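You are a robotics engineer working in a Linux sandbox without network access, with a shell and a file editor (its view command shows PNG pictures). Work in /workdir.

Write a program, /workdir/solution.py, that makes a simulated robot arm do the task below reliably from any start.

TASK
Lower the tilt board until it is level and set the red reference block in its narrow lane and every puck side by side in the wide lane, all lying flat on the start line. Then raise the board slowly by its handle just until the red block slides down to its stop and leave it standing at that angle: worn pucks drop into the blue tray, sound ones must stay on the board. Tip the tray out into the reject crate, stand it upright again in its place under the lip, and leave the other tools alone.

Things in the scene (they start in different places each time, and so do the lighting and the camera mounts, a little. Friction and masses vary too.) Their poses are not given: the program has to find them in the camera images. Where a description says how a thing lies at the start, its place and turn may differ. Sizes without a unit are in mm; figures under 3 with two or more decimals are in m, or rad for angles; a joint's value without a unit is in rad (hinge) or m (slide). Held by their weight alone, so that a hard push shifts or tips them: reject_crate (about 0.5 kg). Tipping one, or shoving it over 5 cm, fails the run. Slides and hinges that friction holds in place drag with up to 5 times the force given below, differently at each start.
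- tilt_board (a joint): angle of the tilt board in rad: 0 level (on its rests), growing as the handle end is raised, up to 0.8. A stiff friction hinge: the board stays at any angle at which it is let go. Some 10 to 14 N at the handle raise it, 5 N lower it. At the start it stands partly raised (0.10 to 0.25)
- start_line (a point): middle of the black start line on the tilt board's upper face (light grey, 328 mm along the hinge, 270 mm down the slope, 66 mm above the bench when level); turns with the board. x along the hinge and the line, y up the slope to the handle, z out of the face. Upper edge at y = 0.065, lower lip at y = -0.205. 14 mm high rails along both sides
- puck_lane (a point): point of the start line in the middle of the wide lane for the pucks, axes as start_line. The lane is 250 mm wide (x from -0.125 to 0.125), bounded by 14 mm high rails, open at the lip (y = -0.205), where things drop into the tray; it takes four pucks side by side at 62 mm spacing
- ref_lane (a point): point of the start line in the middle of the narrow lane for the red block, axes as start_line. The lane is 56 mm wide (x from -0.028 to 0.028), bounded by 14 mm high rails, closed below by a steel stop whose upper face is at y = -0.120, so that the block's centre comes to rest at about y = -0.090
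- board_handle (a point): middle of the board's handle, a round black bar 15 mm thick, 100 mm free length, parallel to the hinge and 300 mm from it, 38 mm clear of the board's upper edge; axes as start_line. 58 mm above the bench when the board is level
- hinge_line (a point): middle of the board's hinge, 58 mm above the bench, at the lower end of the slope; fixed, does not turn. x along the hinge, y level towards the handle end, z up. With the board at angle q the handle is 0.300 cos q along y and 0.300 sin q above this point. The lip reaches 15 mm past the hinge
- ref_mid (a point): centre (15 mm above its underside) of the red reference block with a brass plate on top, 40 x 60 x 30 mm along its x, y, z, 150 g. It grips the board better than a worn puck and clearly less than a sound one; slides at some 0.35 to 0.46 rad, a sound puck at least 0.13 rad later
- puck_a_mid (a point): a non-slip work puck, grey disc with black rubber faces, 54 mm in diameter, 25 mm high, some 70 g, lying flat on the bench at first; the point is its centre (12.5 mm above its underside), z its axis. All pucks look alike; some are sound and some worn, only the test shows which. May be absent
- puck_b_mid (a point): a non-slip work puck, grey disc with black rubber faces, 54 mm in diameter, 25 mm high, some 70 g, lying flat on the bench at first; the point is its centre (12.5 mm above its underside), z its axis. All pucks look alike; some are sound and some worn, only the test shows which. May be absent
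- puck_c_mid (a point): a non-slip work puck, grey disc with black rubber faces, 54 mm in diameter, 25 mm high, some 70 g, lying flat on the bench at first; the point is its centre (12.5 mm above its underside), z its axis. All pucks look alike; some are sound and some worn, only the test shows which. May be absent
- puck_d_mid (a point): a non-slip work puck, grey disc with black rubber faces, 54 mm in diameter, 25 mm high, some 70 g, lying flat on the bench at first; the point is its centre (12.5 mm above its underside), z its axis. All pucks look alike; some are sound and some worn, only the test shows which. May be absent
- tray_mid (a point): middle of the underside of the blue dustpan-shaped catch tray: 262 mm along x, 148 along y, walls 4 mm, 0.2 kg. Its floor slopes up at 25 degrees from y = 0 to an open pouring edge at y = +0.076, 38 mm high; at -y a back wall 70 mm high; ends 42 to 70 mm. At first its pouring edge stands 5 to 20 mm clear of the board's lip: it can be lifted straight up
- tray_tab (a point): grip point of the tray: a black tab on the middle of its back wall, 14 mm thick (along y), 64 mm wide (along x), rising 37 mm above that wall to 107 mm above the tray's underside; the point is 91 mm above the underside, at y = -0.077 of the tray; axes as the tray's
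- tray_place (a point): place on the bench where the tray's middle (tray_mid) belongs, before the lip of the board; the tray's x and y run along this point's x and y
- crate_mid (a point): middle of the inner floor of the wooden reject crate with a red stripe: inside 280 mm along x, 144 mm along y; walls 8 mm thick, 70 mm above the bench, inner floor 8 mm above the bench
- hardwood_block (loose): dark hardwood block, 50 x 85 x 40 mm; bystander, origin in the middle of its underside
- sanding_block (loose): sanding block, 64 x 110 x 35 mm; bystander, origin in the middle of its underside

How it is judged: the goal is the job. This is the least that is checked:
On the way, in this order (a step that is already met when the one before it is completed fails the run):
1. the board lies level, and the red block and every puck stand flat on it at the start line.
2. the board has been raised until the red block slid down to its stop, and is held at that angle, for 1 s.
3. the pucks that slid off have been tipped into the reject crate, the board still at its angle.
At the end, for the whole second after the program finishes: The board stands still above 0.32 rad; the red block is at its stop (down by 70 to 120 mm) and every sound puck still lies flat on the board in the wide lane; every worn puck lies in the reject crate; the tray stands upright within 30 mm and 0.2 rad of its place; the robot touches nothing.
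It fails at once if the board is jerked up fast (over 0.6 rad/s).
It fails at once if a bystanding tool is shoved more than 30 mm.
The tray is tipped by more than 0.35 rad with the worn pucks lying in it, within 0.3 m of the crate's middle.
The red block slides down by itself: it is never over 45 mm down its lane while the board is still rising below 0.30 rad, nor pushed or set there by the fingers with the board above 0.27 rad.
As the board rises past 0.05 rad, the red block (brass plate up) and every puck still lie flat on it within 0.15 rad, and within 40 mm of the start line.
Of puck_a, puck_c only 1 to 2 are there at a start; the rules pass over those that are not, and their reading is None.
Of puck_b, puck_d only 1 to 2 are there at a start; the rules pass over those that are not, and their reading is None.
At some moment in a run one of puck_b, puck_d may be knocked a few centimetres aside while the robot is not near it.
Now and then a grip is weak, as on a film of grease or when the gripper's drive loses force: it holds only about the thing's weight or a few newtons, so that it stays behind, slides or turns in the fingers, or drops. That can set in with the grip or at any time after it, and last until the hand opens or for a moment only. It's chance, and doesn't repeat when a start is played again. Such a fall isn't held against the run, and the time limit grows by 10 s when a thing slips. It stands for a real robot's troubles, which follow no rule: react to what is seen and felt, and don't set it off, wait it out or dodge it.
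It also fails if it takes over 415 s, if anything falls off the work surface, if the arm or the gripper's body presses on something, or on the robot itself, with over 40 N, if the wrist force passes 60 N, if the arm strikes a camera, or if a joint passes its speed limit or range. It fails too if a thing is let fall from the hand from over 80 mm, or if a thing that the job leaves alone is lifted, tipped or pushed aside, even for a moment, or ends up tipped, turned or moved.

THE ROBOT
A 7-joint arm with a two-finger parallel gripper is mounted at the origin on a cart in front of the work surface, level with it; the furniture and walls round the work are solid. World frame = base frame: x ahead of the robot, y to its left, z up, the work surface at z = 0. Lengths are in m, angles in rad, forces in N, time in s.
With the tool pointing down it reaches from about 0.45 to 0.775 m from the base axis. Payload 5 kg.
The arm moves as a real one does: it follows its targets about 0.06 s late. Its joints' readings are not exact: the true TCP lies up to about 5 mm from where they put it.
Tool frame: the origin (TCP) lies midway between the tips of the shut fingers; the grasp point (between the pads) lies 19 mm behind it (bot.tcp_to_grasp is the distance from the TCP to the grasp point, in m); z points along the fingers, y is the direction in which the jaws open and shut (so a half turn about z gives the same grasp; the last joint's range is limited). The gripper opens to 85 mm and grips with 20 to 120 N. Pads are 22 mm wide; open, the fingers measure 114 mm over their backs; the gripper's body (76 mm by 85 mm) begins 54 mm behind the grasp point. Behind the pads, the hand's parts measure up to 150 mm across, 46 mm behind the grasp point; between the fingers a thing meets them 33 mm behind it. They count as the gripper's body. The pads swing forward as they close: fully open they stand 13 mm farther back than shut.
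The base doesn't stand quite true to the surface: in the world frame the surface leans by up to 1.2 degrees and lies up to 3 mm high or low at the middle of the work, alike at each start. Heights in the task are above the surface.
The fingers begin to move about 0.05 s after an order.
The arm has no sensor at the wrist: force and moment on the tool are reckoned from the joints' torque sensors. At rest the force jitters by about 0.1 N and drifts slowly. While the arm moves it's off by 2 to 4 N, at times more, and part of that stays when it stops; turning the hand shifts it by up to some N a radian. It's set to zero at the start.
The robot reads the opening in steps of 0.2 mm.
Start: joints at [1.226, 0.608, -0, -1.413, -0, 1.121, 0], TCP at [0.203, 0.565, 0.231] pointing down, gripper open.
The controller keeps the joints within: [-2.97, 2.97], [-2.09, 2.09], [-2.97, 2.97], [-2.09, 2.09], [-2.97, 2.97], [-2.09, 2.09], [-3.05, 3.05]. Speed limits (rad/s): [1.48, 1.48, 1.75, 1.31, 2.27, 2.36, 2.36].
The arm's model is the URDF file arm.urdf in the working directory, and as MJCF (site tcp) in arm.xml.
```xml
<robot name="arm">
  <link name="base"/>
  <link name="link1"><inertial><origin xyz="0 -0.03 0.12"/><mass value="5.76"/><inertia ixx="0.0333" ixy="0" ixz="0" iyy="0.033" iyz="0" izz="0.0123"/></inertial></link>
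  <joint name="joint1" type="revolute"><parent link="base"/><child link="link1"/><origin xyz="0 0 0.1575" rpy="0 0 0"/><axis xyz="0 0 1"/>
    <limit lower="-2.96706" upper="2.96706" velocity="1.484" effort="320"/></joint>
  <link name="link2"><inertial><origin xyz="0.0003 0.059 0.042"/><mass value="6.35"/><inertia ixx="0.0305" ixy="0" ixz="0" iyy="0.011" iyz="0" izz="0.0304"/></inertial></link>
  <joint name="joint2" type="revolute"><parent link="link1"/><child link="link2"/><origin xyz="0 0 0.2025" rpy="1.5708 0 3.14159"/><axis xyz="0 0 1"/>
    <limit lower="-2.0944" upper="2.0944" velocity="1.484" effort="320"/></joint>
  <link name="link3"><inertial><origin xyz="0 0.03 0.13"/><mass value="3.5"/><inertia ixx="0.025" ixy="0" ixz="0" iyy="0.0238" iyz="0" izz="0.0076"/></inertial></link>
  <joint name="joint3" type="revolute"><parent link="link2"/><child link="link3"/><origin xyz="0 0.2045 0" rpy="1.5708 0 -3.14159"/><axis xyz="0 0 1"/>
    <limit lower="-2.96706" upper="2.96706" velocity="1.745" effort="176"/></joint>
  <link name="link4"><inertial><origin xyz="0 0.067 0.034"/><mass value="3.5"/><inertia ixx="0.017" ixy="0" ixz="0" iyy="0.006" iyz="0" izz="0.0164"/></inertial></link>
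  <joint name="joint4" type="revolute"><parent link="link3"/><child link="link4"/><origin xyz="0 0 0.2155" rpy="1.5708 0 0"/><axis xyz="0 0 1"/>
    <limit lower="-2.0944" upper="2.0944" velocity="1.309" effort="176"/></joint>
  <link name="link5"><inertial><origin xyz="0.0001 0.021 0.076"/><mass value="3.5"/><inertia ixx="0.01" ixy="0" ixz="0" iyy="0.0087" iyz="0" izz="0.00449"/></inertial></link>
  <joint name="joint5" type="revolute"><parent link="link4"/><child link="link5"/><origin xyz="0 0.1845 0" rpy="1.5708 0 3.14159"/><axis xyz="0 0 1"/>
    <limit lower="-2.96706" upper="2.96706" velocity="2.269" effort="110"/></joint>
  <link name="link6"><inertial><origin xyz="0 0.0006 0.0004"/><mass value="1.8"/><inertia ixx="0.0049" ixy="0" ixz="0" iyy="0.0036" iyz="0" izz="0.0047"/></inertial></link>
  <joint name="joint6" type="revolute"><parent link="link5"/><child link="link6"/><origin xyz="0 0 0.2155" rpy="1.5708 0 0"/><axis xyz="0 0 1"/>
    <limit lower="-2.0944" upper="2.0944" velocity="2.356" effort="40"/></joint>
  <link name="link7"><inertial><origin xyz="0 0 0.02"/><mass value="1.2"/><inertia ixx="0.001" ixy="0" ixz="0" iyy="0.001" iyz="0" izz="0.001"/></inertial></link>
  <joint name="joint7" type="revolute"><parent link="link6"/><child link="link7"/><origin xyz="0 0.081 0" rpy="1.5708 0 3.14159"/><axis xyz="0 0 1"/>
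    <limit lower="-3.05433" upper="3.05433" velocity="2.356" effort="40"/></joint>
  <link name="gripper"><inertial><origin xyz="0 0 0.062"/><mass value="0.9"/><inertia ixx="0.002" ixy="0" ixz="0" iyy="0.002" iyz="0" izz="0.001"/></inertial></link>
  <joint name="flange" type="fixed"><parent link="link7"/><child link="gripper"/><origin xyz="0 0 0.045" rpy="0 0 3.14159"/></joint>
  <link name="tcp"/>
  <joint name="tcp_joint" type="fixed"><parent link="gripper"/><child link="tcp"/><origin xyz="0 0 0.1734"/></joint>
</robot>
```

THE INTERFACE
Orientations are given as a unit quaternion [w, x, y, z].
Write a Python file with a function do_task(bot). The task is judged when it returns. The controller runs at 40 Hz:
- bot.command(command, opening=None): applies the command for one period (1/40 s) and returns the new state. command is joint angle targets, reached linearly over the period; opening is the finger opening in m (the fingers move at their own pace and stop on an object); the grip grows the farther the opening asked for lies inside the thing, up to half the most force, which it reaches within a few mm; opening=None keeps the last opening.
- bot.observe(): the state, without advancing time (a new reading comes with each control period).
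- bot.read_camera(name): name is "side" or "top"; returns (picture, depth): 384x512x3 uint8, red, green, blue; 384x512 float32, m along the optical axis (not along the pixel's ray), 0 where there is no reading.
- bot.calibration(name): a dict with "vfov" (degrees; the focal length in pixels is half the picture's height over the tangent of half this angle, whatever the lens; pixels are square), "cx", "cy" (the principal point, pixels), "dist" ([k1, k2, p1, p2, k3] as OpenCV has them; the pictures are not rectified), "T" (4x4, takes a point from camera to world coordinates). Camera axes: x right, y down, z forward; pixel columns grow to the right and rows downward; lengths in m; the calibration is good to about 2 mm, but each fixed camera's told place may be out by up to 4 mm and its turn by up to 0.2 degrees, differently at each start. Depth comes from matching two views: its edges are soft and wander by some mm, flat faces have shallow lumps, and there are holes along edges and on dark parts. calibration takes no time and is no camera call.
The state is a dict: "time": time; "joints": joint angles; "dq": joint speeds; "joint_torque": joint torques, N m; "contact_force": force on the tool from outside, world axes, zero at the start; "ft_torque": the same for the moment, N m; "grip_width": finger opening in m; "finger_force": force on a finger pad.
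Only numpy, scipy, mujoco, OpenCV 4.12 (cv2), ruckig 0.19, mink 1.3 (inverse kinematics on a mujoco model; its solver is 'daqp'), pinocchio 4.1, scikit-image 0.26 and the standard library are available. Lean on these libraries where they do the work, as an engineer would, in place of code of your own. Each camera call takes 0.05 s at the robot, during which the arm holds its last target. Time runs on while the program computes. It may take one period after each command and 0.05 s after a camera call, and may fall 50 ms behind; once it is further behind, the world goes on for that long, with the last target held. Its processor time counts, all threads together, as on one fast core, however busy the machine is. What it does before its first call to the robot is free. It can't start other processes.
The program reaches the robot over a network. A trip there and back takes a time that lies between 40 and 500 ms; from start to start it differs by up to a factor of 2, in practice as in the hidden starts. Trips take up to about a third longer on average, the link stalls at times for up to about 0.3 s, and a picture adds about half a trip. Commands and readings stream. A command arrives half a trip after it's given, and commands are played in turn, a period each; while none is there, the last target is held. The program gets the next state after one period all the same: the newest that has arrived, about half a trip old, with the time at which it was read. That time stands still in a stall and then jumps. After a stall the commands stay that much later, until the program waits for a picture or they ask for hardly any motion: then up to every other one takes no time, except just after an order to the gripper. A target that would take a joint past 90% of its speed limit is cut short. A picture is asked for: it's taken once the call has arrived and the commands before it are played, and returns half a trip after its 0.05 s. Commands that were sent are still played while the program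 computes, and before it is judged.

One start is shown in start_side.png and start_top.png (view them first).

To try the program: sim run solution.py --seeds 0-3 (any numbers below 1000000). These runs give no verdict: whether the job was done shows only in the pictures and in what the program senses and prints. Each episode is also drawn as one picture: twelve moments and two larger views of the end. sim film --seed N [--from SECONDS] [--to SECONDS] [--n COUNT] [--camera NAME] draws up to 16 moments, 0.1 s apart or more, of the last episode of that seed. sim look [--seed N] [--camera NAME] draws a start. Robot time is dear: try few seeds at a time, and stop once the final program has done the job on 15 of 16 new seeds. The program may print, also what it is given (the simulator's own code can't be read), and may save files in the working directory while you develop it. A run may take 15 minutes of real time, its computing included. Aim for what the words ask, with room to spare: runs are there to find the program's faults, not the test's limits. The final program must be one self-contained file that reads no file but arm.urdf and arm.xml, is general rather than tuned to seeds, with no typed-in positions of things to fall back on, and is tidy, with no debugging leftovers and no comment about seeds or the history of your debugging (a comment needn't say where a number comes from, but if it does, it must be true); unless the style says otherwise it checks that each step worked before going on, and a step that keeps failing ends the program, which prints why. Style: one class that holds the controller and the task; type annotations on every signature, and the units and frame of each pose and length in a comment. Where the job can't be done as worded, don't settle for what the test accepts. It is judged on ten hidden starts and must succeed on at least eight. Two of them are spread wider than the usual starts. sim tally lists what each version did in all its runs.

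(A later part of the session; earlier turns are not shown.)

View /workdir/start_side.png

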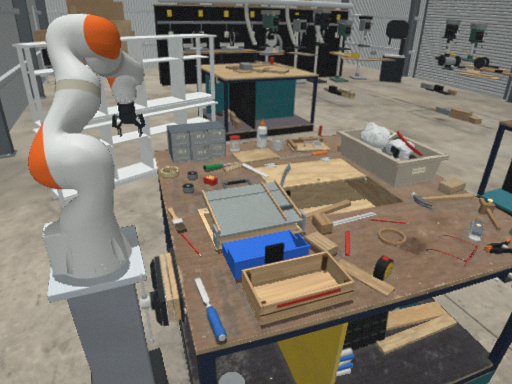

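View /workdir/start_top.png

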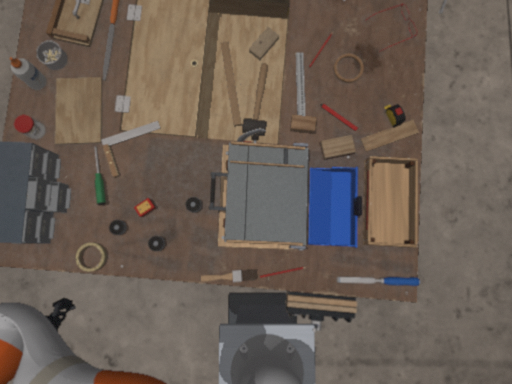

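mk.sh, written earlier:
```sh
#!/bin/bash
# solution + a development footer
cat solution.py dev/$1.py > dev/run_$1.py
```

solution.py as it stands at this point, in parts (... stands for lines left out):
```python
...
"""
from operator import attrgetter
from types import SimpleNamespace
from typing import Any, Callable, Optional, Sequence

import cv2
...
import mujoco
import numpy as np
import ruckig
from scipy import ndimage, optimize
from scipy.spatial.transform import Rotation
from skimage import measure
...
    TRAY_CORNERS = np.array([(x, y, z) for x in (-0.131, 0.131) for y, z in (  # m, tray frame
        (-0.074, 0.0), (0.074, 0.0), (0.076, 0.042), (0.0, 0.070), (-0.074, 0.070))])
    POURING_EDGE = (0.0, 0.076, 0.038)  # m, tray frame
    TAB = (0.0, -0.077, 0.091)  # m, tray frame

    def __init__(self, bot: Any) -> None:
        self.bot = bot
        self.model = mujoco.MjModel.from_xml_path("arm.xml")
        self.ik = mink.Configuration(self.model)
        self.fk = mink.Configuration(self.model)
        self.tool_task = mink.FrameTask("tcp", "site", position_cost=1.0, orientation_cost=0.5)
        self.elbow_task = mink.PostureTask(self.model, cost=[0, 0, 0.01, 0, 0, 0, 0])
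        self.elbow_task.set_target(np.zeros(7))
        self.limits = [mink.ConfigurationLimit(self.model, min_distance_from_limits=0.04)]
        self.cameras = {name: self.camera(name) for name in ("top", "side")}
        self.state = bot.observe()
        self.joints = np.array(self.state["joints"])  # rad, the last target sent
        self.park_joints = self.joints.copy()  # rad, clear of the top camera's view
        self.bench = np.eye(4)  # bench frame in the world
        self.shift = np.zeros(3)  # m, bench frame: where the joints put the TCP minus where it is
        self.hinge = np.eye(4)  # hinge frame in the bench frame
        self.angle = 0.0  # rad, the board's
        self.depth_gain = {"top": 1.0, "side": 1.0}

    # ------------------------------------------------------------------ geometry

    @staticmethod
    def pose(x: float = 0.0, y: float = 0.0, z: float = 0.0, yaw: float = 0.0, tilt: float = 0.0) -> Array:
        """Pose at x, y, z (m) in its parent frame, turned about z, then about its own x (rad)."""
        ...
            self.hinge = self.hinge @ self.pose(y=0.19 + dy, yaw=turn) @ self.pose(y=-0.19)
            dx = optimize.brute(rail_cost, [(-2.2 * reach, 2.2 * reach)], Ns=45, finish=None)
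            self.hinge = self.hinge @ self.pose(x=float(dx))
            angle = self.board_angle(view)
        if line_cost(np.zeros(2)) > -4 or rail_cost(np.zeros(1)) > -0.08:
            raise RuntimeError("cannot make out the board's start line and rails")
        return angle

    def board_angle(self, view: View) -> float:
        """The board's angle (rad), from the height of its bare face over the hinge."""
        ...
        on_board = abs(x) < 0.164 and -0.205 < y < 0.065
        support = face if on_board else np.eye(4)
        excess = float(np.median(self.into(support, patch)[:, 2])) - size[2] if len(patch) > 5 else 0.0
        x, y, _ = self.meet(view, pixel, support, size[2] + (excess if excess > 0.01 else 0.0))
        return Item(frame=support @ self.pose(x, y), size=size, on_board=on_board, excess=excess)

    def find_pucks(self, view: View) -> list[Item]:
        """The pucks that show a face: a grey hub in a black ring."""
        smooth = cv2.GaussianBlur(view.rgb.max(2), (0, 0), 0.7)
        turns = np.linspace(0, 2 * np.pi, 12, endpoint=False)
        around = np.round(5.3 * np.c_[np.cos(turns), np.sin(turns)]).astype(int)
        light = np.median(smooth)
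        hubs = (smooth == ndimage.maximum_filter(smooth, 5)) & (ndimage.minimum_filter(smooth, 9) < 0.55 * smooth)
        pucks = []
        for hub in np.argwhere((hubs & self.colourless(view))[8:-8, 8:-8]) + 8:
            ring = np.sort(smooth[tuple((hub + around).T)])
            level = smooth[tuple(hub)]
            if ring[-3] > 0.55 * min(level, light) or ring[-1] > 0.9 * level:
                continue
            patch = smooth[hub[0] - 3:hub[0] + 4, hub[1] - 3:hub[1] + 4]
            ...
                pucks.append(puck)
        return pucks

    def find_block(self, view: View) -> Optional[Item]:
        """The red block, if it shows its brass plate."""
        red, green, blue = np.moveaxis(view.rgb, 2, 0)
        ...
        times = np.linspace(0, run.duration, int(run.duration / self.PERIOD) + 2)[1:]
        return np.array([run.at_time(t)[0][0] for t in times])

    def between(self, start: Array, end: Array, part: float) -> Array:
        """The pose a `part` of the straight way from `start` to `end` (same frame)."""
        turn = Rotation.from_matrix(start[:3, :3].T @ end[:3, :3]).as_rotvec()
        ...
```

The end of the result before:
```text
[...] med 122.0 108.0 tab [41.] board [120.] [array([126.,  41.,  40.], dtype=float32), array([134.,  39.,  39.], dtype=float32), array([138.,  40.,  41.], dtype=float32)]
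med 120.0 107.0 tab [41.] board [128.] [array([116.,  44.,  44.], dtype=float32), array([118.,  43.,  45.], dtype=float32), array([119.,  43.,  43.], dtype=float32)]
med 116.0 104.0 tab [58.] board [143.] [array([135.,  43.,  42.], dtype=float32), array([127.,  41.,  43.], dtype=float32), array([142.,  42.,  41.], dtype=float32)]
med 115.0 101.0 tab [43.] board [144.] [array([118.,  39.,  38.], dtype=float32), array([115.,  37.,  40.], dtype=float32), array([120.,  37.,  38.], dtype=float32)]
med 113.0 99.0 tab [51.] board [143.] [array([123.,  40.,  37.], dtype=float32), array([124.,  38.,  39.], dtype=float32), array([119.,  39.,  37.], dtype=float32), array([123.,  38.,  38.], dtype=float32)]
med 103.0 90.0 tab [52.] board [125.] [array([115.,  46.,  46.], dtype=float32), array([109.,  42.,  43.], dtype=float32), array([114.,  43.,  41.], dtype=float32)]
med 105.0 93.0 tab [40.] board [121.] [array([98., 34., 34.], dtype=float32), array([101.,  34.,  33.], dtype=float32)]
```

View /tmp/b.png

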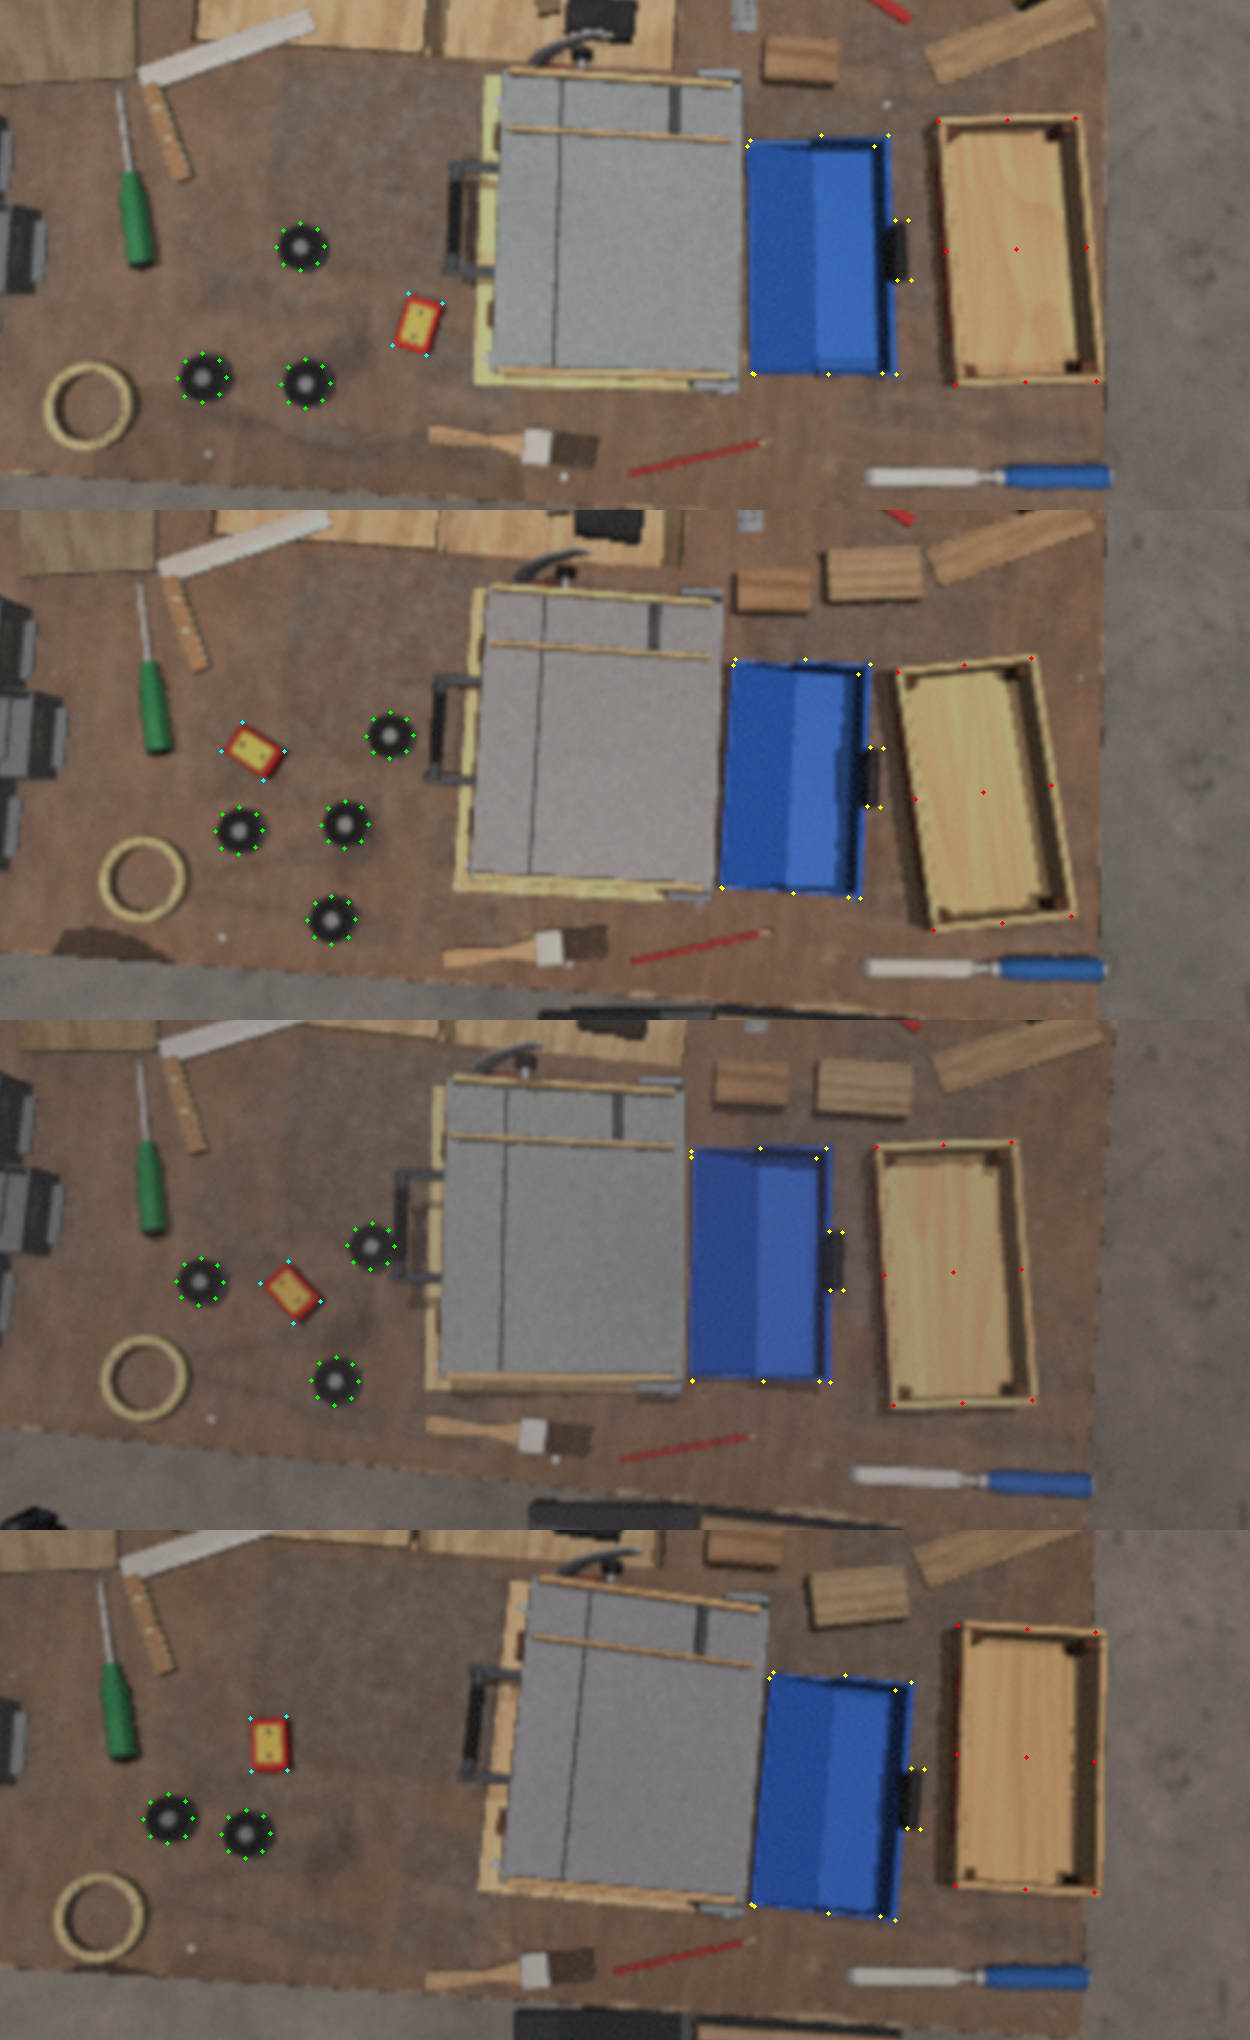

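```bash
cd /workdir; python3 - <<'E'
s=open('solution.py').read()
s=s.replace("ring[-3] > 0.55 * min(level, light)","ring[-3] > 0.65 * min(level, light)").replace("< 0.55 * smooth)","< 0.6 * smooth)")
s=s.replace('''        x, y, _ = self.meet(view, pixel, support, size[2] + (excess if excess > 0.01 else 0.0))
        return Item(frame=support @ self.pose(x, y), size''','''        raised = excess if excess > 0.01 else 0.0
        x, y, _ = self.meet(view, pixel, support, size[2] + raised)
        return Item(frame=support @ self.pose(x, y, raised), size''')
s=s.replace('''    TAB = (0.0, -0.077, 0.091)  # m, tray frame
''','''    TAB = (0.0, -0.077, 0.091)  # m, tray frame
    TRAY_PLACE = (PUCK_LANE_X, -0.104, -HINGE_HEIGHT)  # m, hinge frame: before the wide lane, clear of the lip

    DOWN = np.diag([1.0, -1.0, -1.0, 1.0])  # tool frame of a hand that points down, its jaws along y
    BAR_WIDTH = 0.014  # m, opening at which the pads meet the handle or the tab
    BAR_LOST = 0.009  # m, below this opening they hold neither
    SQUEEZE = 0.008  # m, how far inside a thing the fingers are sent for a firm grip
    SIDE_STIFFNESS = 9000.0  # N/m, of the arm across the fingers
    GRIP_STIFFNESS = 15000.0  # N/m, pad force per opening
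    PUCK_SPACING = 0.061  # m
    BLOCK_LEAN = -0.15  # rad about the jaws' axis: keeps the hand off the angle scale by the narrow lane
''')
s=s.replace('''        self.depth_gain = {"top": 1.0, "side": 1.0}
''','''        self.depth_gain = {"top": 1.0, "side": 1.0}
        self.free_force = np.zeros(3)  # N, world axes: the reading just before the handle was gripped
        self.slack = 0.0  # m, face frame y: how far the hand has yielded to the handle
        self.puck_count = 0
''')
s=s.replace("        self.park_joints = self.joints.copy()  # rad, clear of the top camera's view\n","        self.park_joints = self.joints.copy()  # rad; from here the arm hides nothing from the top camera\n")
s=s[:s.index("    def between(self")]
s+='''    def line(self, start: Array, end: Array) -> list[Array]:
        """Poses close together on the straight way from `start` to `end` (bench frame)."""
        way = end[:3, 3] - start[:3, 3]
        turn = Rotation.from_matrix(start[:3, :3].T @ end[:3, :3]).as_rotvec()
        poses = []
        for part in np.linspace(0, 1, 2 + int(max(np.linalg.norm(way) / 0.01, np.linalg.norm(turn) / 0.04))):
            poses.append(self.moved(start, part * way))
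            poses[-1][:3, :3] = start[:3, :3] @ Rotation.from_rotvec(part * turn).as_matrix()
        return poses

    def plan(self, poses: Sequence[Array]) -> Optional[Array]:
        """Joints (rad) for a chain of tool poses (bench frame), on from the present ones; None if out of reach."""
        path = [self.joints]
        for tool in poses:
            path.append(self.solve(tool, path[-1]))
            if path[-1] is None:
                return None
        return np.array(path[1:])

    def follow(self, poses: Sequence[Array], speed: float, min_width: float = -1.0) -> bool:
        """Run through evenly spaced tool poses (bench frame) at up to `speed` (m/s).

        Stops and gives False if the fingers close to less than `min_width` (m) on the way.
        """
        path = self.plan(poses)
        if path is None:
            raise RuntimeError(f"cannot reach {np.round(poses[-1][:3, 3], 3)}")
        steps = np.diff(poses, axis=0)
        turn = np.linalg.norm(steps[:, :3, :3], axis=(1, 2)).sum() / np.sqrt(2)
        span = max(np.linalg.norm(steps[:, :3, 3], axis=1).sum(), 0.25 * turn, 1e-4)
        joint_time = (np.abs(np.diff(path, axis=0)) / self.JOINT_SPEED).max() * len(steps)
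        spline = interpolate.CubicSpline(np.linspace(0, 1, len(path)), path)
        for joints in spline(self.profile(1 / max(span / speed, joint_time), min(0.8, 4 * speed) / span)):
            if self.state["grip_width"] < min_width:
                return False
            self.send(joints)
        return True

    def move(self, tool: Array, speed: float = 0.35, min_width: float = -1.0) -> bool:
        """Straight to a tool pose (bench frame); the rest as in `follow`."""
        return self.follow(self.line(self.target(), tool), speed, min_width)

    def back(self, tool: Array, distance: float) -> Array:
        """A tool pose drawn back along the fingers by `distance` (m)."""
        return tool @ self.pose(z=-distance)

    def overhead(self, tool: Array) -> Array:
        """A tool pose (bench frame), raised if need be to pass over the board and all that is on it."""
        height = self.HINGE_HEIGHT + self.HANDLE_RADIUS * np.sin(self.angle) + 0.078
        return self.moved(tool, [0, 0, max(0.0, height - tool[2, 3])])

    def travel(self, tool: Array, speed: float = 0.35) -> None:
        """Up, across and down to a tool pose (bench frame)."""
        for stop in (self.overhead(self.target()), self.overhead(tool), tool):
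            if np.abs(stop - self.target()).max() > 0.001:
                self.move(stop, speed)

    def creep(self, end: Array, speed: float, threshold: float) -> Optional[Array]:
        """Feel towards a nearby tool pose (bench frame) at `speed` (m/s).

        Gives the pose at which the way was barred by `threshold` (N), or None if it was free.
        The readings come late and the arm is stiff, so the speed sets how hard it touches.
        """
        self.settle()
        self.hold(0.1)
        start, rest = self.target(), self.force()
        way = end[:3, 3] - start[:3, 3]
        length = np.linalg.norm(way)
        way /= length
        gone, waited, read_at = 0.0, 0.0, None
        while waited < 1.0:
            if (rest - self.force()) @ way > threshold:
                touch = self.measured()
                self.move(self.moved(start, way * ((touch[:3, 3] - start[:3, 3]) @ way)), 0.05)
                return touch
            if (end[:3, 3] - self.measured()[:3, 3]) @ way < 0.0003:
                break
            if self.state["time"] != read_at:  # no advance while the link stalls
                read_at = self.state["time"]
                waited += self.PERIOD * (gone == length)
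                gone = min(length, gone + speed * self.PERIOD)
            self.step_to(self.moved(start, gone * way))
        return None

    def fingers(self, opening: float) -> float:
        """Send the fingers to `opening` (m) and wait until they stand still; gives the width (m)."""
        first = last = self.state["grip_width"]
        since = self.state["time"]
        self.hold(self.PERIOD, opening)
        for _ in range(100):
            self.hold(self.PERIOD)
            width = self.state["grip_width"]
            if abs(width - last) > 0.0003:
                last, since = width, self.state["time"]
            if abs(width - opening) < 0.001 or (abs(width - first) > 0.002 and self.state["time"] - since > 0.2):
                break
        return self.state["grip_width"]

    def ease_grip(self, force: float) -> bool:
        """Loosen the grip to about `force` (N) a pad, so that the thing slides rather than jams when set down.

        False if there is nothing between the fingers.
        """
        opening = self.state["grip_width"]
        for _ in range(6):
            self.hold(0.8, opening)
            pressing = self.state["finger_force"]
            if pressing < 1.3 * force:
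                return pressing > 0.1
            opening += 0.8 * (pressing - force) / self.GRIP_STIFFNESS
        return True

    def survey(self, frames: int = 2) -> View:
        """Take the arm out of the way and look from above."""
        self.travel(self.tool_at(self.park_joints))
        return self.look("top", frames)

    # ------------------------------------------------------------------ the board

    def handle_grasp(self) -> Array:
        """Tool pose (bench frame) with the handle between the pads, at the board's present angle."""
        return self.face(self.angle) @ self.pose(*self.HANDLE) @ self.pose(y=self.slack, z=-0.014) @ self.DOWN

    def handle_push(self) -> float:
        """Force (N) of the handle on the hand, away from the hinge."""
        return float((self.force() - self.free_force) @ self.face(self.angle)[:3, 1])

    def grip_handle(self) -> bool:
        """Close slowly round the handle, centre the hand on it by feel, and grip."""
        self.slack, opening = 0.0, 0.040
        self.hold(self.PERIOD, opening)
        self.travel(self.back(self.handle_grasp(), 0.05))
        self.move(self.handle_grasp(), 0.06)
        self.settle()
        self.hold(0.2)
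        self.free_force = self.force()
        for _ in range(300):
            push, width = self.handle_push(), self.state["grip_width"]
            if abs(push) > 3:
                yielded = (self.measured()[:3, 3] - self.target()[:3, 3]) @ self.face(self.angle)[:3, 1]
                self.slack = yielded + np.sign(push) * max(0.0, width - self.BAR_WIDTH) / 2
                self.move(self.handle_grasp(), 0.05)
                break
            if width < self.BAR_WIDTH + 0.001:
                break
            opening = max(self.BAR_WIDTH, width - 0.004, opening - 0.008 * self.PERIOD)
            self.hold(self.PERIOD, opening)
        self.fingers(self.BAR_WIDTH - self.SQUEEZE)
        self.hold(0.3)
        self.slack += self.handle_push() / self.SIDE_STIFFNESS
        self.move(self.handle_grasp(), 0.05)
        self.shift += self.slack * self.face(self.angle)[:3, 1]
        self.slack = 0.0
        self.settle()
        return self.state["grip_width"] > self.BAR_LOST

    def swing(self, angle: float, rate: float) -> bool:
        """Turn the board by its handle to `angle` (rad) at up to `rate` (rad/s); False if the handle slips out."""
        start, span = self.angle, abs(angle - self.angle) + 1e-4
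        for part in self.profile(rate / span, 0.4 / span):
            if self.state["grip_width"] < self.BAR_LOST:
                return False
            if np.linalg.norm(self.force() - self.free_force) > 55:
                raise RuntimeError("the board is jammed")
            push = self.handle_push()
            self.slack += (push - np.clip(push, -4, 4)) / self.SIDE_STIFFNESS * self.PERIOD / 1.5
            self.angle = start + part * (angle - start)
            self.step_to(self.handle_grasp())
        return True

    def let_go(self, opening: float) -> None:
        """Open to `opening` (m) and draw the fingers back."""
        self.fingers(opening)
        self.move(self.back(self.target(), 0.05), 0.15)

    def level_board(self) -> None:
        """Lower the board until it is felt to land on its rests and seen to be level."""
        for _ in range(4):
            if self.grip_handle() and self.swing(min(self.angle, 0.012), 0.1):
                self.creep(self.back(self.target(), -0.009), 0.0012, 8.0)
            self.let_go(0.040)
            view = self.survey()
            self.angle = self.board_angle(view)
            if self.angle < 0.015:
                self.angle = 0.0
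                return
            print(f"the board is still at {self.angle:.3f} rad")
        raise RuntimeError("the board will not come down level")

    def touch_board(self) -> None:
        """Touch the level face and the middle rail with shut fingers to match the arm to the camera."""
        face = self.face(0.0)
        contact_x = self.RAILS_X[1] - 0.004 - 0.011  # m, face frame: less half the rail and half a pad
        spot = face @ self.pose(x=contact_x - 0.014) @ self.DOWN
        self.hold(self.PERIOD, 0.0)
        self.travel(self.back(spot, 0.04))
        self.move(self.back(spot, 0.010), 0.06)
        touch = self.creep(self.back(spot, -0.012), 0.0015, 5.0)
        if touch is None:
            raise RuntimeError("cannot feel the board's face")
        self.shift += self.into(face, touch[:3, 3])[2] * face[:3, 2]
        self.move(self.back(spot, 0.005), 0.05)
        touch = self.creep(self.back(spot, 0.005) @ self.pose(x=0.028), 0.004, 5.0)
        if touch is None:
            raise RuntimeError("cannot feel the middle rail")
        self.shift += (self.into(face, touch[:3, 3])[0] - contact_x) * face[:3, 0]
        self.move(self.back(spot, 0.02), 0.1)

    def block_travel(self) -> Optional[float]:
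        """How far (m) down its lane the side camera sees the red block; None if it does not."""
        block = self.find_block(self.look("side"))
        if block is None or not block.on_board:
            return None
        return float(-self.into(self.face(self.angle), block.frame[:3, 3])[1])

    def raise_until_slide(self) -> None:
        """With the handle gripped, raise the board in small steps, pausing while the block moves."""
        before = self.block_travel()
        if not self.swing(max(self.angle + 0.01, 0.29), 0.08):
            return
        blind = 0
        while self.angle < 0.62 and blind < 5:
            travel = self.block_travel()
            if travel is None:
                blind += 1
                continue
            if travel > 0.072 and before is not None and travel - before < 0.003:
                self.hold(1.5)
                return
            moving = before is None or travel - before > 0.004
            before, blind = travel, 0
            if not moving and not self.swing(self.angle + 0.01, 0.08):
                return

    def run_slide_test(self) -> None:
        """Raise the board just until the red block has slid to its stop, and leave it there."""
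        for _ in range(5):
            if self.grip_handle():
                self.raise_until_slide()
            self.let_go(0.040)
            view = self.survey()
            self.angle = self.board_angle(view)
            block = self.find_block(view)
            if block is None or not block.on_board:
                raise RuntimeError("the red block is no longer seen on the board")
            travel = -self.into(self.face(self.angle), block.frame[:3, 3])[1]
            print(f"board at {self.angle:.3f} rad, red block {1000 * travel:.0f} mm down its lane")
            if travel > 0.082:
                return
            if self.angle > 0.58:
                break
        raise RuntimeError("the red block does not slide to its stop")

    # ------------------------------------------------------------------ pucks and block

    def grasp(self, lean: float) -> Array:
        """Tool pose in the frame under a thing: jaws along y, the hand leaned by `lean` (rad) towards x."""
        turn = self.pose(z=0.017)
        turn[:3, :3] = Rotation.from_euler("y", lean).as_matrix()
        return turn @ self.pose(z=-0.013 + 0.011 * abs(np.sin(lean))) @ self.DOWN

    def obstacles(self, view: View, item: Item, others: Sequence[Item]) -> Array:
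        """Points (m, bench frame) round `item` that the hand has to miss."""
        seen = self.into(item.frame, view.points.reshape(-1, 3))
        seen = seen[(np.abs(seen[:, :2]).max(1) < 0.14) & (seen[:, 2] > 0.010)]
        if item.size == self.PUCK_SIZE:
            outside = np.hypot(seen[:, 0], seen[:, 1]) - item.size[0] / 2
        else:
            outside = (np.abs(seen[:, :2]) - np.array(item.size[:2]) / 2).max(1)
        points = [self.out_of(item.frame, seen[(outside > 0.012) | (seen[:, 2] > item.size[2] + 0.02)])]
        # The depth misses thin and dark things, so those that are known are added; m, face frame.
        edges = [((x + side, -0.19, 0.014), (x + side, 0.06, 0.014)) for x in self.RAILS_X for side in (-0.004, 0.004)]
        edges += [((-0.062, y, z), (0.062, y, z)) for y, z in ((0.118, -0.008), (0.113, 0.0))]
        edges += [((x, 0.065, 0.0), (x, 0.118, 0.0)) for x in (-0.062, 0.062)]
        points += [self.out_of(self.face(self.angle), np.linspace(a, b, 50)) for a, b in edges]
        turns = np.linspace(0, 2 * np.pi, 36)
        circle = np.c_[np.cos(turns), np.sin(turns)]
        for other in others:
            outline = circle if other.size == self.PUCK_SIZE else circle / np.abs(circle).max(1, keepdims=True)
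            points.append(self.out_of(other.frame, np.c_[outline / 2, np.ones(len(turns))] * other.size))
        return np.vstack(points)

    def clearance(self, tool: Array, width: float, obstacles: Array) -> float:
        """Least gap (m) to `obstacles` of the hand that comes straight in to `tool` to grip `width` (m)."""
        x, y, z = self.into(tool, obstacles).T
        x, y = np.abs(x), np.abs(y)
        # Fingers, links, knuckles and body: half thickness, inner and outer half span, front end; m, tool frame
        parts = ((0.011, width / 2, width / 2 + 0.026, -0.003), (0.020, 0.0, 0.068, -0.040),
                 (0.020, 0.0, 0.076, -0.055), (0.038, 0.0, 0.043, -0.072))
        return min(float(np.max([x - half, inner - y, y - outer, z - front], 0).min())
                   for half, inner, outer, front in parts)

    def choose_grasp(self, item: Item, obstacles: Array) -> SimpleNamespace:
        """The roomiest grasp in reach: its `tool` pose (bench frame), `lean` (rad), `width` (m), and
        whether the thing can go `straight` to the start line with it."""
        ahead = self.yaw(self.hinge) - self.yaw(item.frame)
        if item.size == self.PUCK_SIZE:
            options = [(ahead + turn, lean, item.size[0], True)
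                       for turn in np.linspace(-np.pi / 2, np.pi / 2, 19) for lean in (0.0, -0.3, 0.3)]
        else:
            options = [(k * np.pi / 2, lean, item.size[1 - k % 2], k % 2 == 0 and lean == self.BLOCK_LEAN)
                       for k in range(-4, 5) if abs(k * np.pi / 2 - ahead) < 2.0
                       for lean in (self.BLOCK_LEAN, 0.0, 0.3)]
        grasps = []
        for turn, lean, width, straight in options:
            tool = item.frame @ self.pose(yaw=turn) @ self.grasp(lean)
            gap = self.clearance(tool, width, obstacles)
            merit = min(gap, 0.012) - 0.012 * abs(lean) - 0.0005 * abs(turn - ahead) - 0.008 * (not straight)
            grasps.append(SimpleNamespace(tool=tool, lean=lean, width=width, straight=straight, gap=gap, merit=merit))
        for grasp in sorted(grasps, key=attrgetter("merit"), reverse=True):
            way_in = self.line(self.target(), self.overhead(self.back(grasp.tool, 0.07)))[::5] + [grasp.tool]
            if grasp.gap > -0.002 and self.plan(way_in) is not None:
                return grasp
        raise RuntimeError(f"no room to grip the thing at {np.round(item.frame[:3, 3], 3)}")

    def pick(self, item: Item, grasp: SimpleNamespace) -> bool:
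        """Grip `item` and lift it; False, with the hand empty, if it was not there or stayed behind."""
        opening = grasp.width + 0.022
        self.hold(self.PERIOD, opening)
        self.travel(self.back(grasp.tool, 0.07))
        # The thing may have moved since the picture, so the open fingers feel their way past its top.
        tips = 0.004 + 0.0572 - np.sqrt(0.0575 ** 2 - (opening / 2 - 0.0055) ** 2)  # m above its underside
        top = item.size[2] - tips  # m before the grasp
        askew = item.excess > 0.007
        self.move(self.back(grasp.tool, top + (0.015 if askew else 0.004)), 0.12)
        if self.creep(self.back(grasp.tool, 0.0 if askew else top - 0.004), 0.0025, 5.0) is not None:
            print("a finger met something on the way down")
            if not askew:
                self.let_go(opening)
                return False
            self.move(self.back(self.target(), 0.007), 0.05)
        else:
            self.move(grasp.tool, 0.05)
        if abs(self.fingers(grasp.width - self.SQUEEZE) - grasp.width) < 0.005:
            self.move(self.back(self.target(), 0.04), 0.1)
            self.settle()
            if self.state["grip_width"] > grasp.width - 0.005:
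                return True
        print("the grip did not take")
        self.let_go(opening)
        return False

    def place(self, grasp: SimpleNamespace, spot: Array) -> None:
        """Set the thing in the hand down on the frame `spot` (bench frame), with the jaws along its y."""
        tool = spot @ self.grasp(grasp.lean)
        self.travel(self.moved(tool, [0, 0, 0.03]), 0.25)
        self.settle()
        if self.state["grip_width"] > grasp.width - 0.005 and self.ease_grip(8.0):
            self.move(self.moved(tool, [0, 0, -0.001]), 0.025)
            self.settle()
        else:
            print("the thing slipped out on the way")
        self.let_go(grasp.width + 0.018)

    def room_at(self, spot: Array, others: Sequence[Item]) -> bool:
        """Whether a thing and the fingers round it fit at `spot` (bench frame) between `others`."""
        return all(np.any(np.abs(self.into(spot, other.frame[:3, 3])[:2]) > (0.055, 0.085)) for other in others)

    def seated(self, item: Item, spots: Sequence[Array]) -> bool:
        """Whether `item` lies flat and square on one of `spots` (bench frame)."""
        square = item.size == self.PUCK_SIZE or abs(np.sin(self.yaw(item.frame) - self.yaw(self.hinge))) < 0.1
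        there = any(np.all(np.abs(self.into(spot, item.frame[:3, 3])[:2]) < (0.005, 0.012)) for spot in spots)
        return item.on_board and item.excess < 0.008 and square and there

    def load_board(self) -> None:
        """Move one thing after another to the start line, until all are seen to be in place."""
        face = self.face(0.0)
        spare_spots = [face @ self.pose(self.PUCK_LANE_X + x, -0.12) for x in (0.0, -0.06, 0.06)]
        unseen = 0
        for _ in range(14):
            view = self.survey()
            pucks, block = self.find_pucks(view), self.find_block(view)
            self.puck_count = max(self.puck_count, len(pucks))
            if block is None or len(pucks) < self.puck_count:
                unseen += 1
                if unseen == 3:
                    raise RuntimeError("a puck or the red block is lost or does not lie flat")
                continue
            offsets = self.PUCK_SPACING * (np.arange(len(pucks)) - (len(pucks) - 1) / 2)
            for puck in pucks:
                puck.spots = [face @ self.pose(self.PUCK_LANE_X + x) for x in offsets[::-1]]
            block.spots = [face @ self.pose(self.BLOCK_LANE_X)]
            items = [block] + pucks
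            waiting = [item for item in items if not self.seated(item, item.spots)]
            if not waiting:
                return
            # Strays on the board go first, then what has the most room round it.
            choices = []
            for item in waiting:
                others = [other for other in items if other is not item]
                choices.append((item, others))
            item, others = max(choices, key=lambda c: c[0].on_board)
            grasp = self.choose_grasp(item, self.obstacles(view, item, others))
            spots = item.spots + spare_spots if grasp.straight else spare_spots
            spot = next((spot for spot in spots if self.room_at(spot, others)), None)
            if spot is None:
                raise RuntimeError("no free spot on the board")
            if self.pick(item, grasp):
                self.place(grasp, spot @ self.pose(yaw=0.0 if grasp.width == item.size[1] else np.pi / 2))
        raise RuntimeError("cannot get every thing onto the start line")

    # ------------------------------------------------------------------ the tray

    def tab_grasp(self, tray: Array) -> Array:
        """Tool pose that holds the tab of a tray at `tray` (both in the bench frame)."""
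        return tray @ self.pose(*self.TAB) @ self.pose(z=-0.014) @ self.DOWN

    def tray_loaded(self, view: View, tray: Array) -> bool:
        """Whether something that is not blue lies in the tray at `tray` (bench frame)."""
        x, y = np.meshgrid(np.arange(-0.115, 0.116, 0.005), np.arange(-0.055, 0.066, 0.005))
        floor = self.out_of(tray, np.c_[x.ravel(), y.ravel(), 0.015 + 0.4 * np.maximum(y.ravel(), 0)])
        return np.sum(self.sample(view, view.rgb[..., 2] / view.rgb[..., 0], floor) < 1.4) > 20

    def over_crate(self, crate: Array, tip: float, edge_y: float, gap: float) -> Array:
        """Tray pose (bench frame) tipped by `tip` (rad), its pouring edge at `edge_y` (m, crate frame)
        and its lowest corner `gap` (m) above the crate's rim."""
        tray = self.pose(y=edge_y, tilt=-tip) @ self.pose(*-np.array(self.POURING_EDGE))
        lowest = self.out_of(tray, self.TRAY_CORNERS)[:, 2].min()
        return crate @ self.moved(tray, [0, 0, self.CRATE_HEIGHT + gap - lowest])

    def lift_tray(self, tray: Array, place: Array) -> bool:
        """Grip the tray at `tray` and bring it, upright, above `place` (bench frame); False if it slips."""
        tool = self.tab_grasp(tray)
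        self.hold(self.PERIOD, 0.046)
        self.travel(self.back(tool, 0.07))
        self.move(self.back(tool, 0.03), 0.1)
        self.move(tool, 0.05)
        if self.fingers(self.BAR_WIDTH - self.SQUEEZE) < self.BAR_LOST:
            return False
        lowest = self.out_of(tray, self.TRAY_CORNERS)[:, 2].min()
        lifted = self.moved(tool, [0, 0, max(0.02, 0.105 - lowest)] - 0.006 * place[:3, 1])
        return self.move(lifted, 0.08, self.BAR_LOST)

    def pour(self, crate: Array, tip: float) -> bool:
        """Tip the held tray out over `crate` (bench frame) by `tip` (rad) and right it; False if it slips."""
        for edge_y in (-0.030, -0.015, 0.0, 0.02):  # m, crate frame: where the tipping begins
            parts = np.linspace(0, 1, 25)
            sweep = [self.tab_grasp(self.over_crate(crate, 0.35 + part * (tip - 0.35),
                                                    -0.030 + (edge_y + 0.030) * (1 - part) ** 3, 0.028 - 0.012 * part))
                     for part in parts]
            if self.plan(self.line(self.target(), sweep[0]) + sweep) is not None:
                break
        else:
            raise RuntimeError("the crate is out of reach")
        if not (self.move(sweep[0], 0.15, self.BAR_LOST) and self.follow(sweep, 0.09, self.BAR_LOST)):
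            return False
        self.hold(1.0)
        return self.follow(sweep[::-1], 0.2, self.BAR_LOST)

    def stand_tray(self, place: Array) -> bool:
        """Stand the held tray on `place` (bench frame); False if it slips."""
        tool = self.tab_grasp(place)
        if not (self.move(self.moved(tool, [0, 0, 0.105]), 0.18, self.BAR_LOST)
                and self.move(self.moved(tool, [0, 0, 0.035]), 0.08, self.BAR_LOST)):
            return False
        self.settle()
        if not self.ease_grip(12.0):
            return False
        self.move(self.moved(tool, [0, 0, -0.001]), 0.025)
        self.settle()
        return True

    def empty_tray(self) -> None:
        """Tip the worn pucks into the crate and stand the tray back, until both are seen to be done."""
        place = self.hinge @ self.pose(*self.TRAY_PLACE)
        crate, tip = None, 1.25
        for attempt in range(8):
            view = self.survey()
            tray = self.find_tray(view)
            at_home = (np.linalg.norm(tray[:3, 3] - place[:3, 3]) < 0.018
                       and Rotation.from_matrix(tray[:3, :3].T @ place[:3, :3]).magnitude() < 0.12)
            if crate is None or at_home:
                crate = self.find_crate(view)
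            loaded = self.tray_loaded(view, tray)
            if at_home and not loaded:
                return
            held = self.lift_tray(tray, place)
            if held and loaded:
                held = self.pour(crate, tip)
                tip = 1.5 if held else tip
            if not (held and self.stand_tray(place)):
                print("the tray slipped")
            self.let_go(0.046)
        raise RuntimeError("cannot get the tray emptied and back in its place")

    # ------------------------------------------------------------------ the job

    def run(self) -> None:
        """The whole job; raises RuntimeError with the reason if a step keeps failing."""
        view = self.look("top", 3)
        self.find_bench(view)
        self.angle = self.find_board(view)
        self.puck_count = len(self.find_pucks(view))
        self.level_board()
        self.touch_board()
        self.load_board()
        self.run_slide_test()
        self.empty_tray()


def do_task(bot: Any) -> None:
    """Entry point: do the job, or print why it was given up."""
    try:
        PuckTest(bot).run()
        print("done")
    except RuntimeError as error:
        print(f"stopped: {error}")
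'''
s=s.replace("from scipy import ndimage, optimize","from scipy import interpolate, ndimage, optimize").replace("Any, Callable, Optional","Any, Optional")
open('solution.py','w').write(s)
E
cat > dev/log.py <<'E'


def do_task(bot):
    import pickle, time, os, traceback
    np.set_printoptions(precision=1,suppress=True,linewidth=200)
    rec=dict(states=[],pics=[],events=[],top_cal=bot.calibration('top'),side_cal=bot.calibration('side'))
    class Tap:
        def __getattr__(s,n): return getattr(bot,n)
        def command(s,q,o=None):
            st=bot.command(q,o); rec['states'].append(np.r_[st['time'],st['contact_force'],st['grip_width'],st['finger_force'],-1 if o is None else o,st['joints'],q]); return st
        def read_camera(s,n):
            r=bot.read_camera(n); rec['pics'].append((bot.observe()['time'],n,r[0],r[1].astype(np.float32) if n=='top' else r[1].astype(np.float16),p.angle,p.hinge.copy(),p.bench.copy(),dict(p.depth_gain))); return r
    p=PuckTest(Tap())
    def wrap(name,fmt):
        f=getattr(p,name)
        def g(*a,**k):
            n=len(rec['states']); f0=p.force(); r=f(*a,**k)
            S=np.array(rec['states'][n:]); pk=np.linalg.norm(S[:,1:4]-f0,axis=1).max() if len(S) else 0
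            rec['events'].append('%6.1f %s pk%.0f w%.1f ff%.0f %s'%(p.state['time'],name,pk,p.state['grip_width']*1e3,p.state['finger_force'],fmt(r,*a))); return r
        setattr(p,name,g)
    loc=lambda i:'%s%s e%.0f'%('B' if i.on_board else 'w',(p.into(p.face(p.angle),i.frame[:3,3]) if i.on_board else i.frame[:3,3])[:2]*1e3,i.excess*1e3)
    for n in 'level_board touch_board grip_handle'.split(): wrap(n,lambda r,*a:'%s shift %s'%(r,p.shift*1e3))
    for n in 'pick place ease_grip lift_tray pour stand_tray raise_until_slide tray_loaded'.split(): wrap(n,lambda r,*a:str(r))
    wrap('creep',lambda r,*a:'free' if r is None else 'touch')
    wrap('board_angle',lambda r,*a:'%.4f (was %.4f)'%(r,p.angle))
    wrap('block_travel',lambda r,*a:'%s at %.3f'%(r and round(r*1e3,1),p.angle))
    wrap('find_pucks',lambda r,*a:' '.join(map(loc,r)))
    wrap('find_block',lambda r,*a:r and loc(r)+' yaw %.3f'%(p.yaw(r.frame)-p.yaw(p.hinge)))
    wrap('choose_grasp',lambda r,*a:'gap %.0f lean %.2f w %.3f %s'%(r.gap*1e3,r.lean,r.width,r.straight))
    wrap('find_tray',lambda r,*a:'%s rot %s'%(p.into(p.hinge,r[:3,3])*1e3,Rotation.from_matrix(p.hinge[:3,:3].T@r[:3,:3]).as_rotvec()*100))
    if 'inject' in globals(): inject(p,rec)
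    try:
        p.run(); print('done')
    except Exception: print(traceback.format_exc()[-700:])
    key='%.0f_%.0f'%tuple(rec['top_cal']['T'][:2,3]*1e4)
    print('log',key)
    open(f'data/log_{key}.txt','w').write('\n'.join(rec['events'])+'\n')
    pickle.dump(rec,open(f'data/run_{key}.pkl','wb'))
E
dev/mk.sh log; time sim run dev/run_log.py --seeds 1; cat data/log_*
```

```text
seed 1: ran (218.69 s, 0.38 s of it while the program computed)
  peaks (forces smoothed over 0.04 s; joint_speed as a share of its limit): {'wrist_N': 25.41, 'joint_speed': 0.51}
  printed:
    the thing slipped out on the way
    the grip did not take
    board at 0.291 rad, red block 0 mm down its lane
    board at 0.297 rad, red block 1 mm down its lane
    board at 0.306 rad, red block 1 mm down its lane
    board at 0.314 rad, red block 1 mm down its lane
    board at 0.320 rad, red block 0 mm down its lane
    Traceback (most recent call last):
      File "/workdir/dev/run_log.py", line 992, in do_task
        p.run(); print('done')
        ~~~~~^^
      File "/workdir/dev/run_log.py", line 949, in run
        self.run_slide_test()
        ~~~~~~~~~~~~~~~~~~~^^
      File "/workdir/dev/run_log.py", line 704, in run_slide_test
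        raise RuntimeError("the red block does not slide to its stop")
    RuntimeError: the red block does not slide to its stop
    
    log 4286_357
seed 1 drawn, picture: /workdir/pics/film_11_1.png
1 run
   1.3 board_angle pk0 w85.4 ff0 0.1002 (was 0.0000)
   1.3 board_angle pk0 w85.4 ff0 0.0998 (was 0.0000)
   1.3 find_pucks pk0 w85.4 ff0 w[483.6 525.7] e1 w[452.9 331.4] e1
  10.8 grip_handle pk17 w12.2 ff61 True shift [-0.1 -1.6 -0.2]
  17.0 creep pk16 w12.2 ff63 touch
  22.0 board_angle pk0 w40.0 ff0 -0.0002 (was 0.0120)
  22.0 level_board pk29 w40.0 ff0 None shift [-0.1 -1.6 -0.2]
  33.3 creep pk12 w0.0 ff5 touch
  39.9 creep pk19 w0.0 ff9 touch
  40.5 touch_board pk31 w0.0 ff0 None shift [ 3.3 -1.8  0.8]
  44.6 find_pucks pk0 w0.0 ff0 w[452.9 331.5] e-0 w[454.6 488.8] e1
  44.6 find_block pk0 w0.0 ff0 w[569.1 436.5] e-2 yaw 1.226
  44.6 choose_grasp pk0 w0.0 ff0 gap 29 lean -0.15 w 0.060 True
  52.0 creep pk4 w82.0 ff0 free
  54.6 pick pk7 w58.7 ff66 True
  59.7 ease_grip pk2 w61.4 ff0 False
  61.0 place pk8 w78.0 ff0 None
  64.6 find_pucks pk0 w78.0 ff0 w[452.9 331.4] e1 w[454.6 488.8] e1
  64.6 find_block pk0 w78.0 ff0 B[128.9  -1.3] e-1 yaw 0.037
  64.6 choose_grasp pk0 w78.0 ff0 gap 26 lean 0.00 w 0.054 True
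  71.9 creep pk3 w76.0 ff0 free
  76.1 pick pk34 w76.0 ff0 False
  79.4 find_pucks pk0 w76.0 ff0 w[452.9 331. ] e1 w[454.6 488.7] e3
  79.4 find_block pk0 w76.0 ff0 B[129.   -1.4] e-2 yaw 0.037
  79.4 choose_grasp pk0 w76.0 ff0 gap 26 lean 0.00 w 0.054 True
  87.0 creep pk5 w76.0 ff0 free
  89.8 pick pk38 w53.2 ff21 True
  94.6 ease_grip pk1 w53.8 ff4 True
  97.8 place pk9 w71.9 ff0 None
 101.6 find_pucks pk0 w71.9 ff0 B[-3.2 -0.3] e1 w[454.5 488.8] e2
 101.6 find_block pk0 w71.9 ff0 B[129.   -1.6] e-1 yaw 0.028
 101.6 choose_grasp pk0 w71.9 ff0 gap 27 lean 0.00 w 0.054 True
 108.8 creep pk4 w76.0 ff0 free
 111.2 pick pk32 w53.3 ff16 True
 116.4 ease_grip pk0 w53.8 ff5 True
 119.8 place pk6 w71.9 ff0 None
 123.4 find_pucks pk0 w71.9 ff0 B[-3.2 -0.3] e1 B[-64.4   0.1] e-1
 123.4 find_block pk0 w71.9 ff0 B[128.9  -1.5] e-2 yaw 0.013
 132.7 grip_handle pk12 w12.1 ff60 True shift [ 3.3 -1.9  0.8]
 133.2 find_block pk0 w12.1 ff60 B[132.4 -14.7] e-2 yaw 0.769
 133.2 block_travel pk0 w12.1 ff60 14.7 at 0.000
 137.9 find_block pk0 w12.1 ff59 w[571.4 117.3] e461 yaw -0.195
 137.9 block_travel pk0 w12.1 ff59 None at 0.290
 138.4 find_block pk0 w12.1 ff59 w[569.7 113.6] e461 yaw -0.240
 138.4 block_travel pk0 w12.1 ff59 None at 0.290
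 138.8 find_block pk0 w12.1 ff59 w[572.5 121.9] e461 yaw -0.203
 138.8 block_travel pk0 w12.1 ff59 None at 0.290
 139.5 find_block pk0 w12.1 ff59 w[570.8 120.9] e461 yaw -0.208
 139.5 block_travel pk0 w12.1 ff59 None at 0.290
 140.1 find_block pk0 w12.1 ff59 w[571.1 115.3] e461 yaw -0.214
 140.1 block_travel pk0 w12.1 ff59 None at 0.290
 140.1 raise_until_slide pk22 w12.1 ff59 None
 145.2 board_angle pk0 w40.0 ff0 0.2912 (was 0.2900)
 145.2 find_block pk0 w40.0 ff0 B[128.8  -0.1] e-2 yaw -0.026
 154.3 grip_handle pk15 w12.1 ff61 True shift [ 3.3 -1.9  0.8]
 154.9 find_block pk0 w12.1 ff61 w[574.1 119.7] e461 yaw -0.122
 154.9 block_travel pk0 w12.1 ff61 None at 0.291
 155.9 find_block pk0 w12.1 ff60 w[571.2 112.3] e462 yaw -0.227
 155.9 block_travel pk0 w12.1 ff60 None at 0.301
 156.3 find_block pk0 w12.1 ff60 w[570.5 114.9] e462 yaw -0.208
 156.3 block_travel pk0 w12.1 ff60 None at 0.301
 156.9 find_block pk0 w12.1 ff60 w[572.3 115.2] e462 yaw -0.237
 156.9 block_travel pk0 w12.1 ff60 None at 0.301
 157.4 find_block pk0 w12.1 ff59 w[569.9 109.3] e462 yaw -0.226
 157.4 block_travel pk0 w12.1 ff59 None at 0.301
 157.8 find_block pk0 w12.1 ff59 w[575.  120.4] e462 yaw -0.257
 157.8 block_travel pk0 w12.1 ff59 None at 0.301
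 157.8 raise_until_slide pk8 w12.1 ff59 None
 163.1 board_angle pk0 w40.0 ff0 0.2974 (was 0.3012)
 163.1 find_block pk0 w40.0 ff0 B[129.   -0.8] e0 yaw -0.068
 172.3 grip_handle pk13 w12.1 ff61 True shift [ 3.3 -1.9  0.8]
 172.8 find_block pk0 w12.1 ff61 w[569.4 109.2] e465 yaw -0.181
 172.8 block_travel pk0 w12.1 ff61 None at 0.297
 173.8 find_block pk0 w12.1 ff59 w[572.8 115. ] e463 yaw -0.257
 173.8 block_travel pk0 w12.1 ff59 None at 0.307
 174.3 find_block pk0 w12.1 ff59 w[567.5 103.6] e466 yaw -0.231
 174.3 block_travel pk0 w12.1 ff59 None at 0.307
 174.8 find_block pk0 w12.1 ff59 w[572.8 115.4] e463 yaw -0.228
 174.8 block_travel pk0 w12.1 ff59 None at 0.307
 175.4 find_block pk0 w12.1 ff59 w[571.4 109.4] e466 yaw -0.262
 175.4 block_travel pk0 w12.1 ff59 None at 0.307
 176.0 find_block pk0 w12.1 ff59 w[571.6 113.3] e465 yaw -0.169
 176.0 block_travel pk0 w12.1 ff59 None at 0.307
 176.0 raise_until_slide pk5 w12.1 ff59 None
 181.1 board_angle pk0 w40.0 ff0 0.3058 (was 0.3074)
 181.1 find_block pk0 w40.0 ff0 B[129.2  -1. ] e-0 yaw -0.080
 190.3 grip_handle pk10 w12.1 ff61 True shift [ 3.3 -1.8  0.8]
 190.8 find_block pk0 w12.1 ff61 w[571.3 109.9] e465 yaw -0.198
 190.8 block_travel pk0 w12.1 ff61 None at 0.306
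 191.8 find_block pk0 w12.1 ff59 w[570.9 109.7] e466 yaw -0.291
 191.8 block_travel pk0 w12.1 ff59 None at 0.316
 192.3 find_block pk0 w12.1 ff59 w[571.1 109.2] e466 yaw -0.225
 192.3 block_travel pk0 w12.1 ff59 None at 0.316
 192.9 find_block pk0 w12.1 ff59 w[571.9 111.3] e467 yaw -0.298
 192.9 block_travel pk0 w12.1 ff59 None at 0.316
 193.4 find_block pk0 w12.1 ff59 w[569.4 105.4] e467 yaw -0.219
 193.4 block_travel pk0 w12.1 ff59 None at 0.316
 194.0 find_block pk0 w12.1 ff59 w[573.8 113.6] e466 yaw -0.221
 194.0 block_travel pk0 w12.1 ff59 None at 0.316
 194.0 raise_until_slide pk11 w12.1 ff59 None
 199.0 board_angle pk0 w40.0 ff0 0.3143 (was 0.3158)
 199.0 find_block pk0 w40.0 ff0 B[128.9  -0.6] e-1 yaw -0.070
 208.4 grip_handle pk17 w12.1 ff61 True shift [ 3.3 -1.9  0.8]
 209.0 find_block pk0 w12.1 ff61 w[570.1 105.5] e467 yaw -0.216
 209.0 block_travel pk0 w12.1 ff61 None at 0.314
 209.9 find_block pk0 w12.1 ff59 w[566.6  96.2] e467 yaw -0.236
 209.9 block_travel pk0 w12.1 ff59 None at 0.324
 210.4 find_block pk0 w12.1 ff59 w[572.3 107.7] e467 yaw -0.217
 210.4 block_travel pk0 w12.1 ff59 None at 0.324
 211.0 find_block pk0 w12.1 ff59 w[572.  105.2] e467 yaw -0.290
 211.0 block_travel pk0 w12.1 ff59 None at 0.324
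 211.5 find_block pk0 w12.1 ff59 w[568.5  99.2] e467 yaw -0.232
 211.5 block_travel pk0 w12.1 ff59 None at 0.324
 211.9 find_block pk0 w12.1 ff59 w[570.7 107.1] e467 yaw -0.225
 211.9 block_travel pk0 w12.1 ff59 None at 0.324
 211.9 raise_until_slide pk1 w12.1 ff59 None
 217.2 board_angle pk0 w40.0 ff0 0.3204 (was 0.3243)
 217.2 find_block pk0 w40.0 ff0 B[128.8  -0.3] e-0 yaw -0.078

real	8m7.286s
user	0m0.047s
sys	0m0.022s
```

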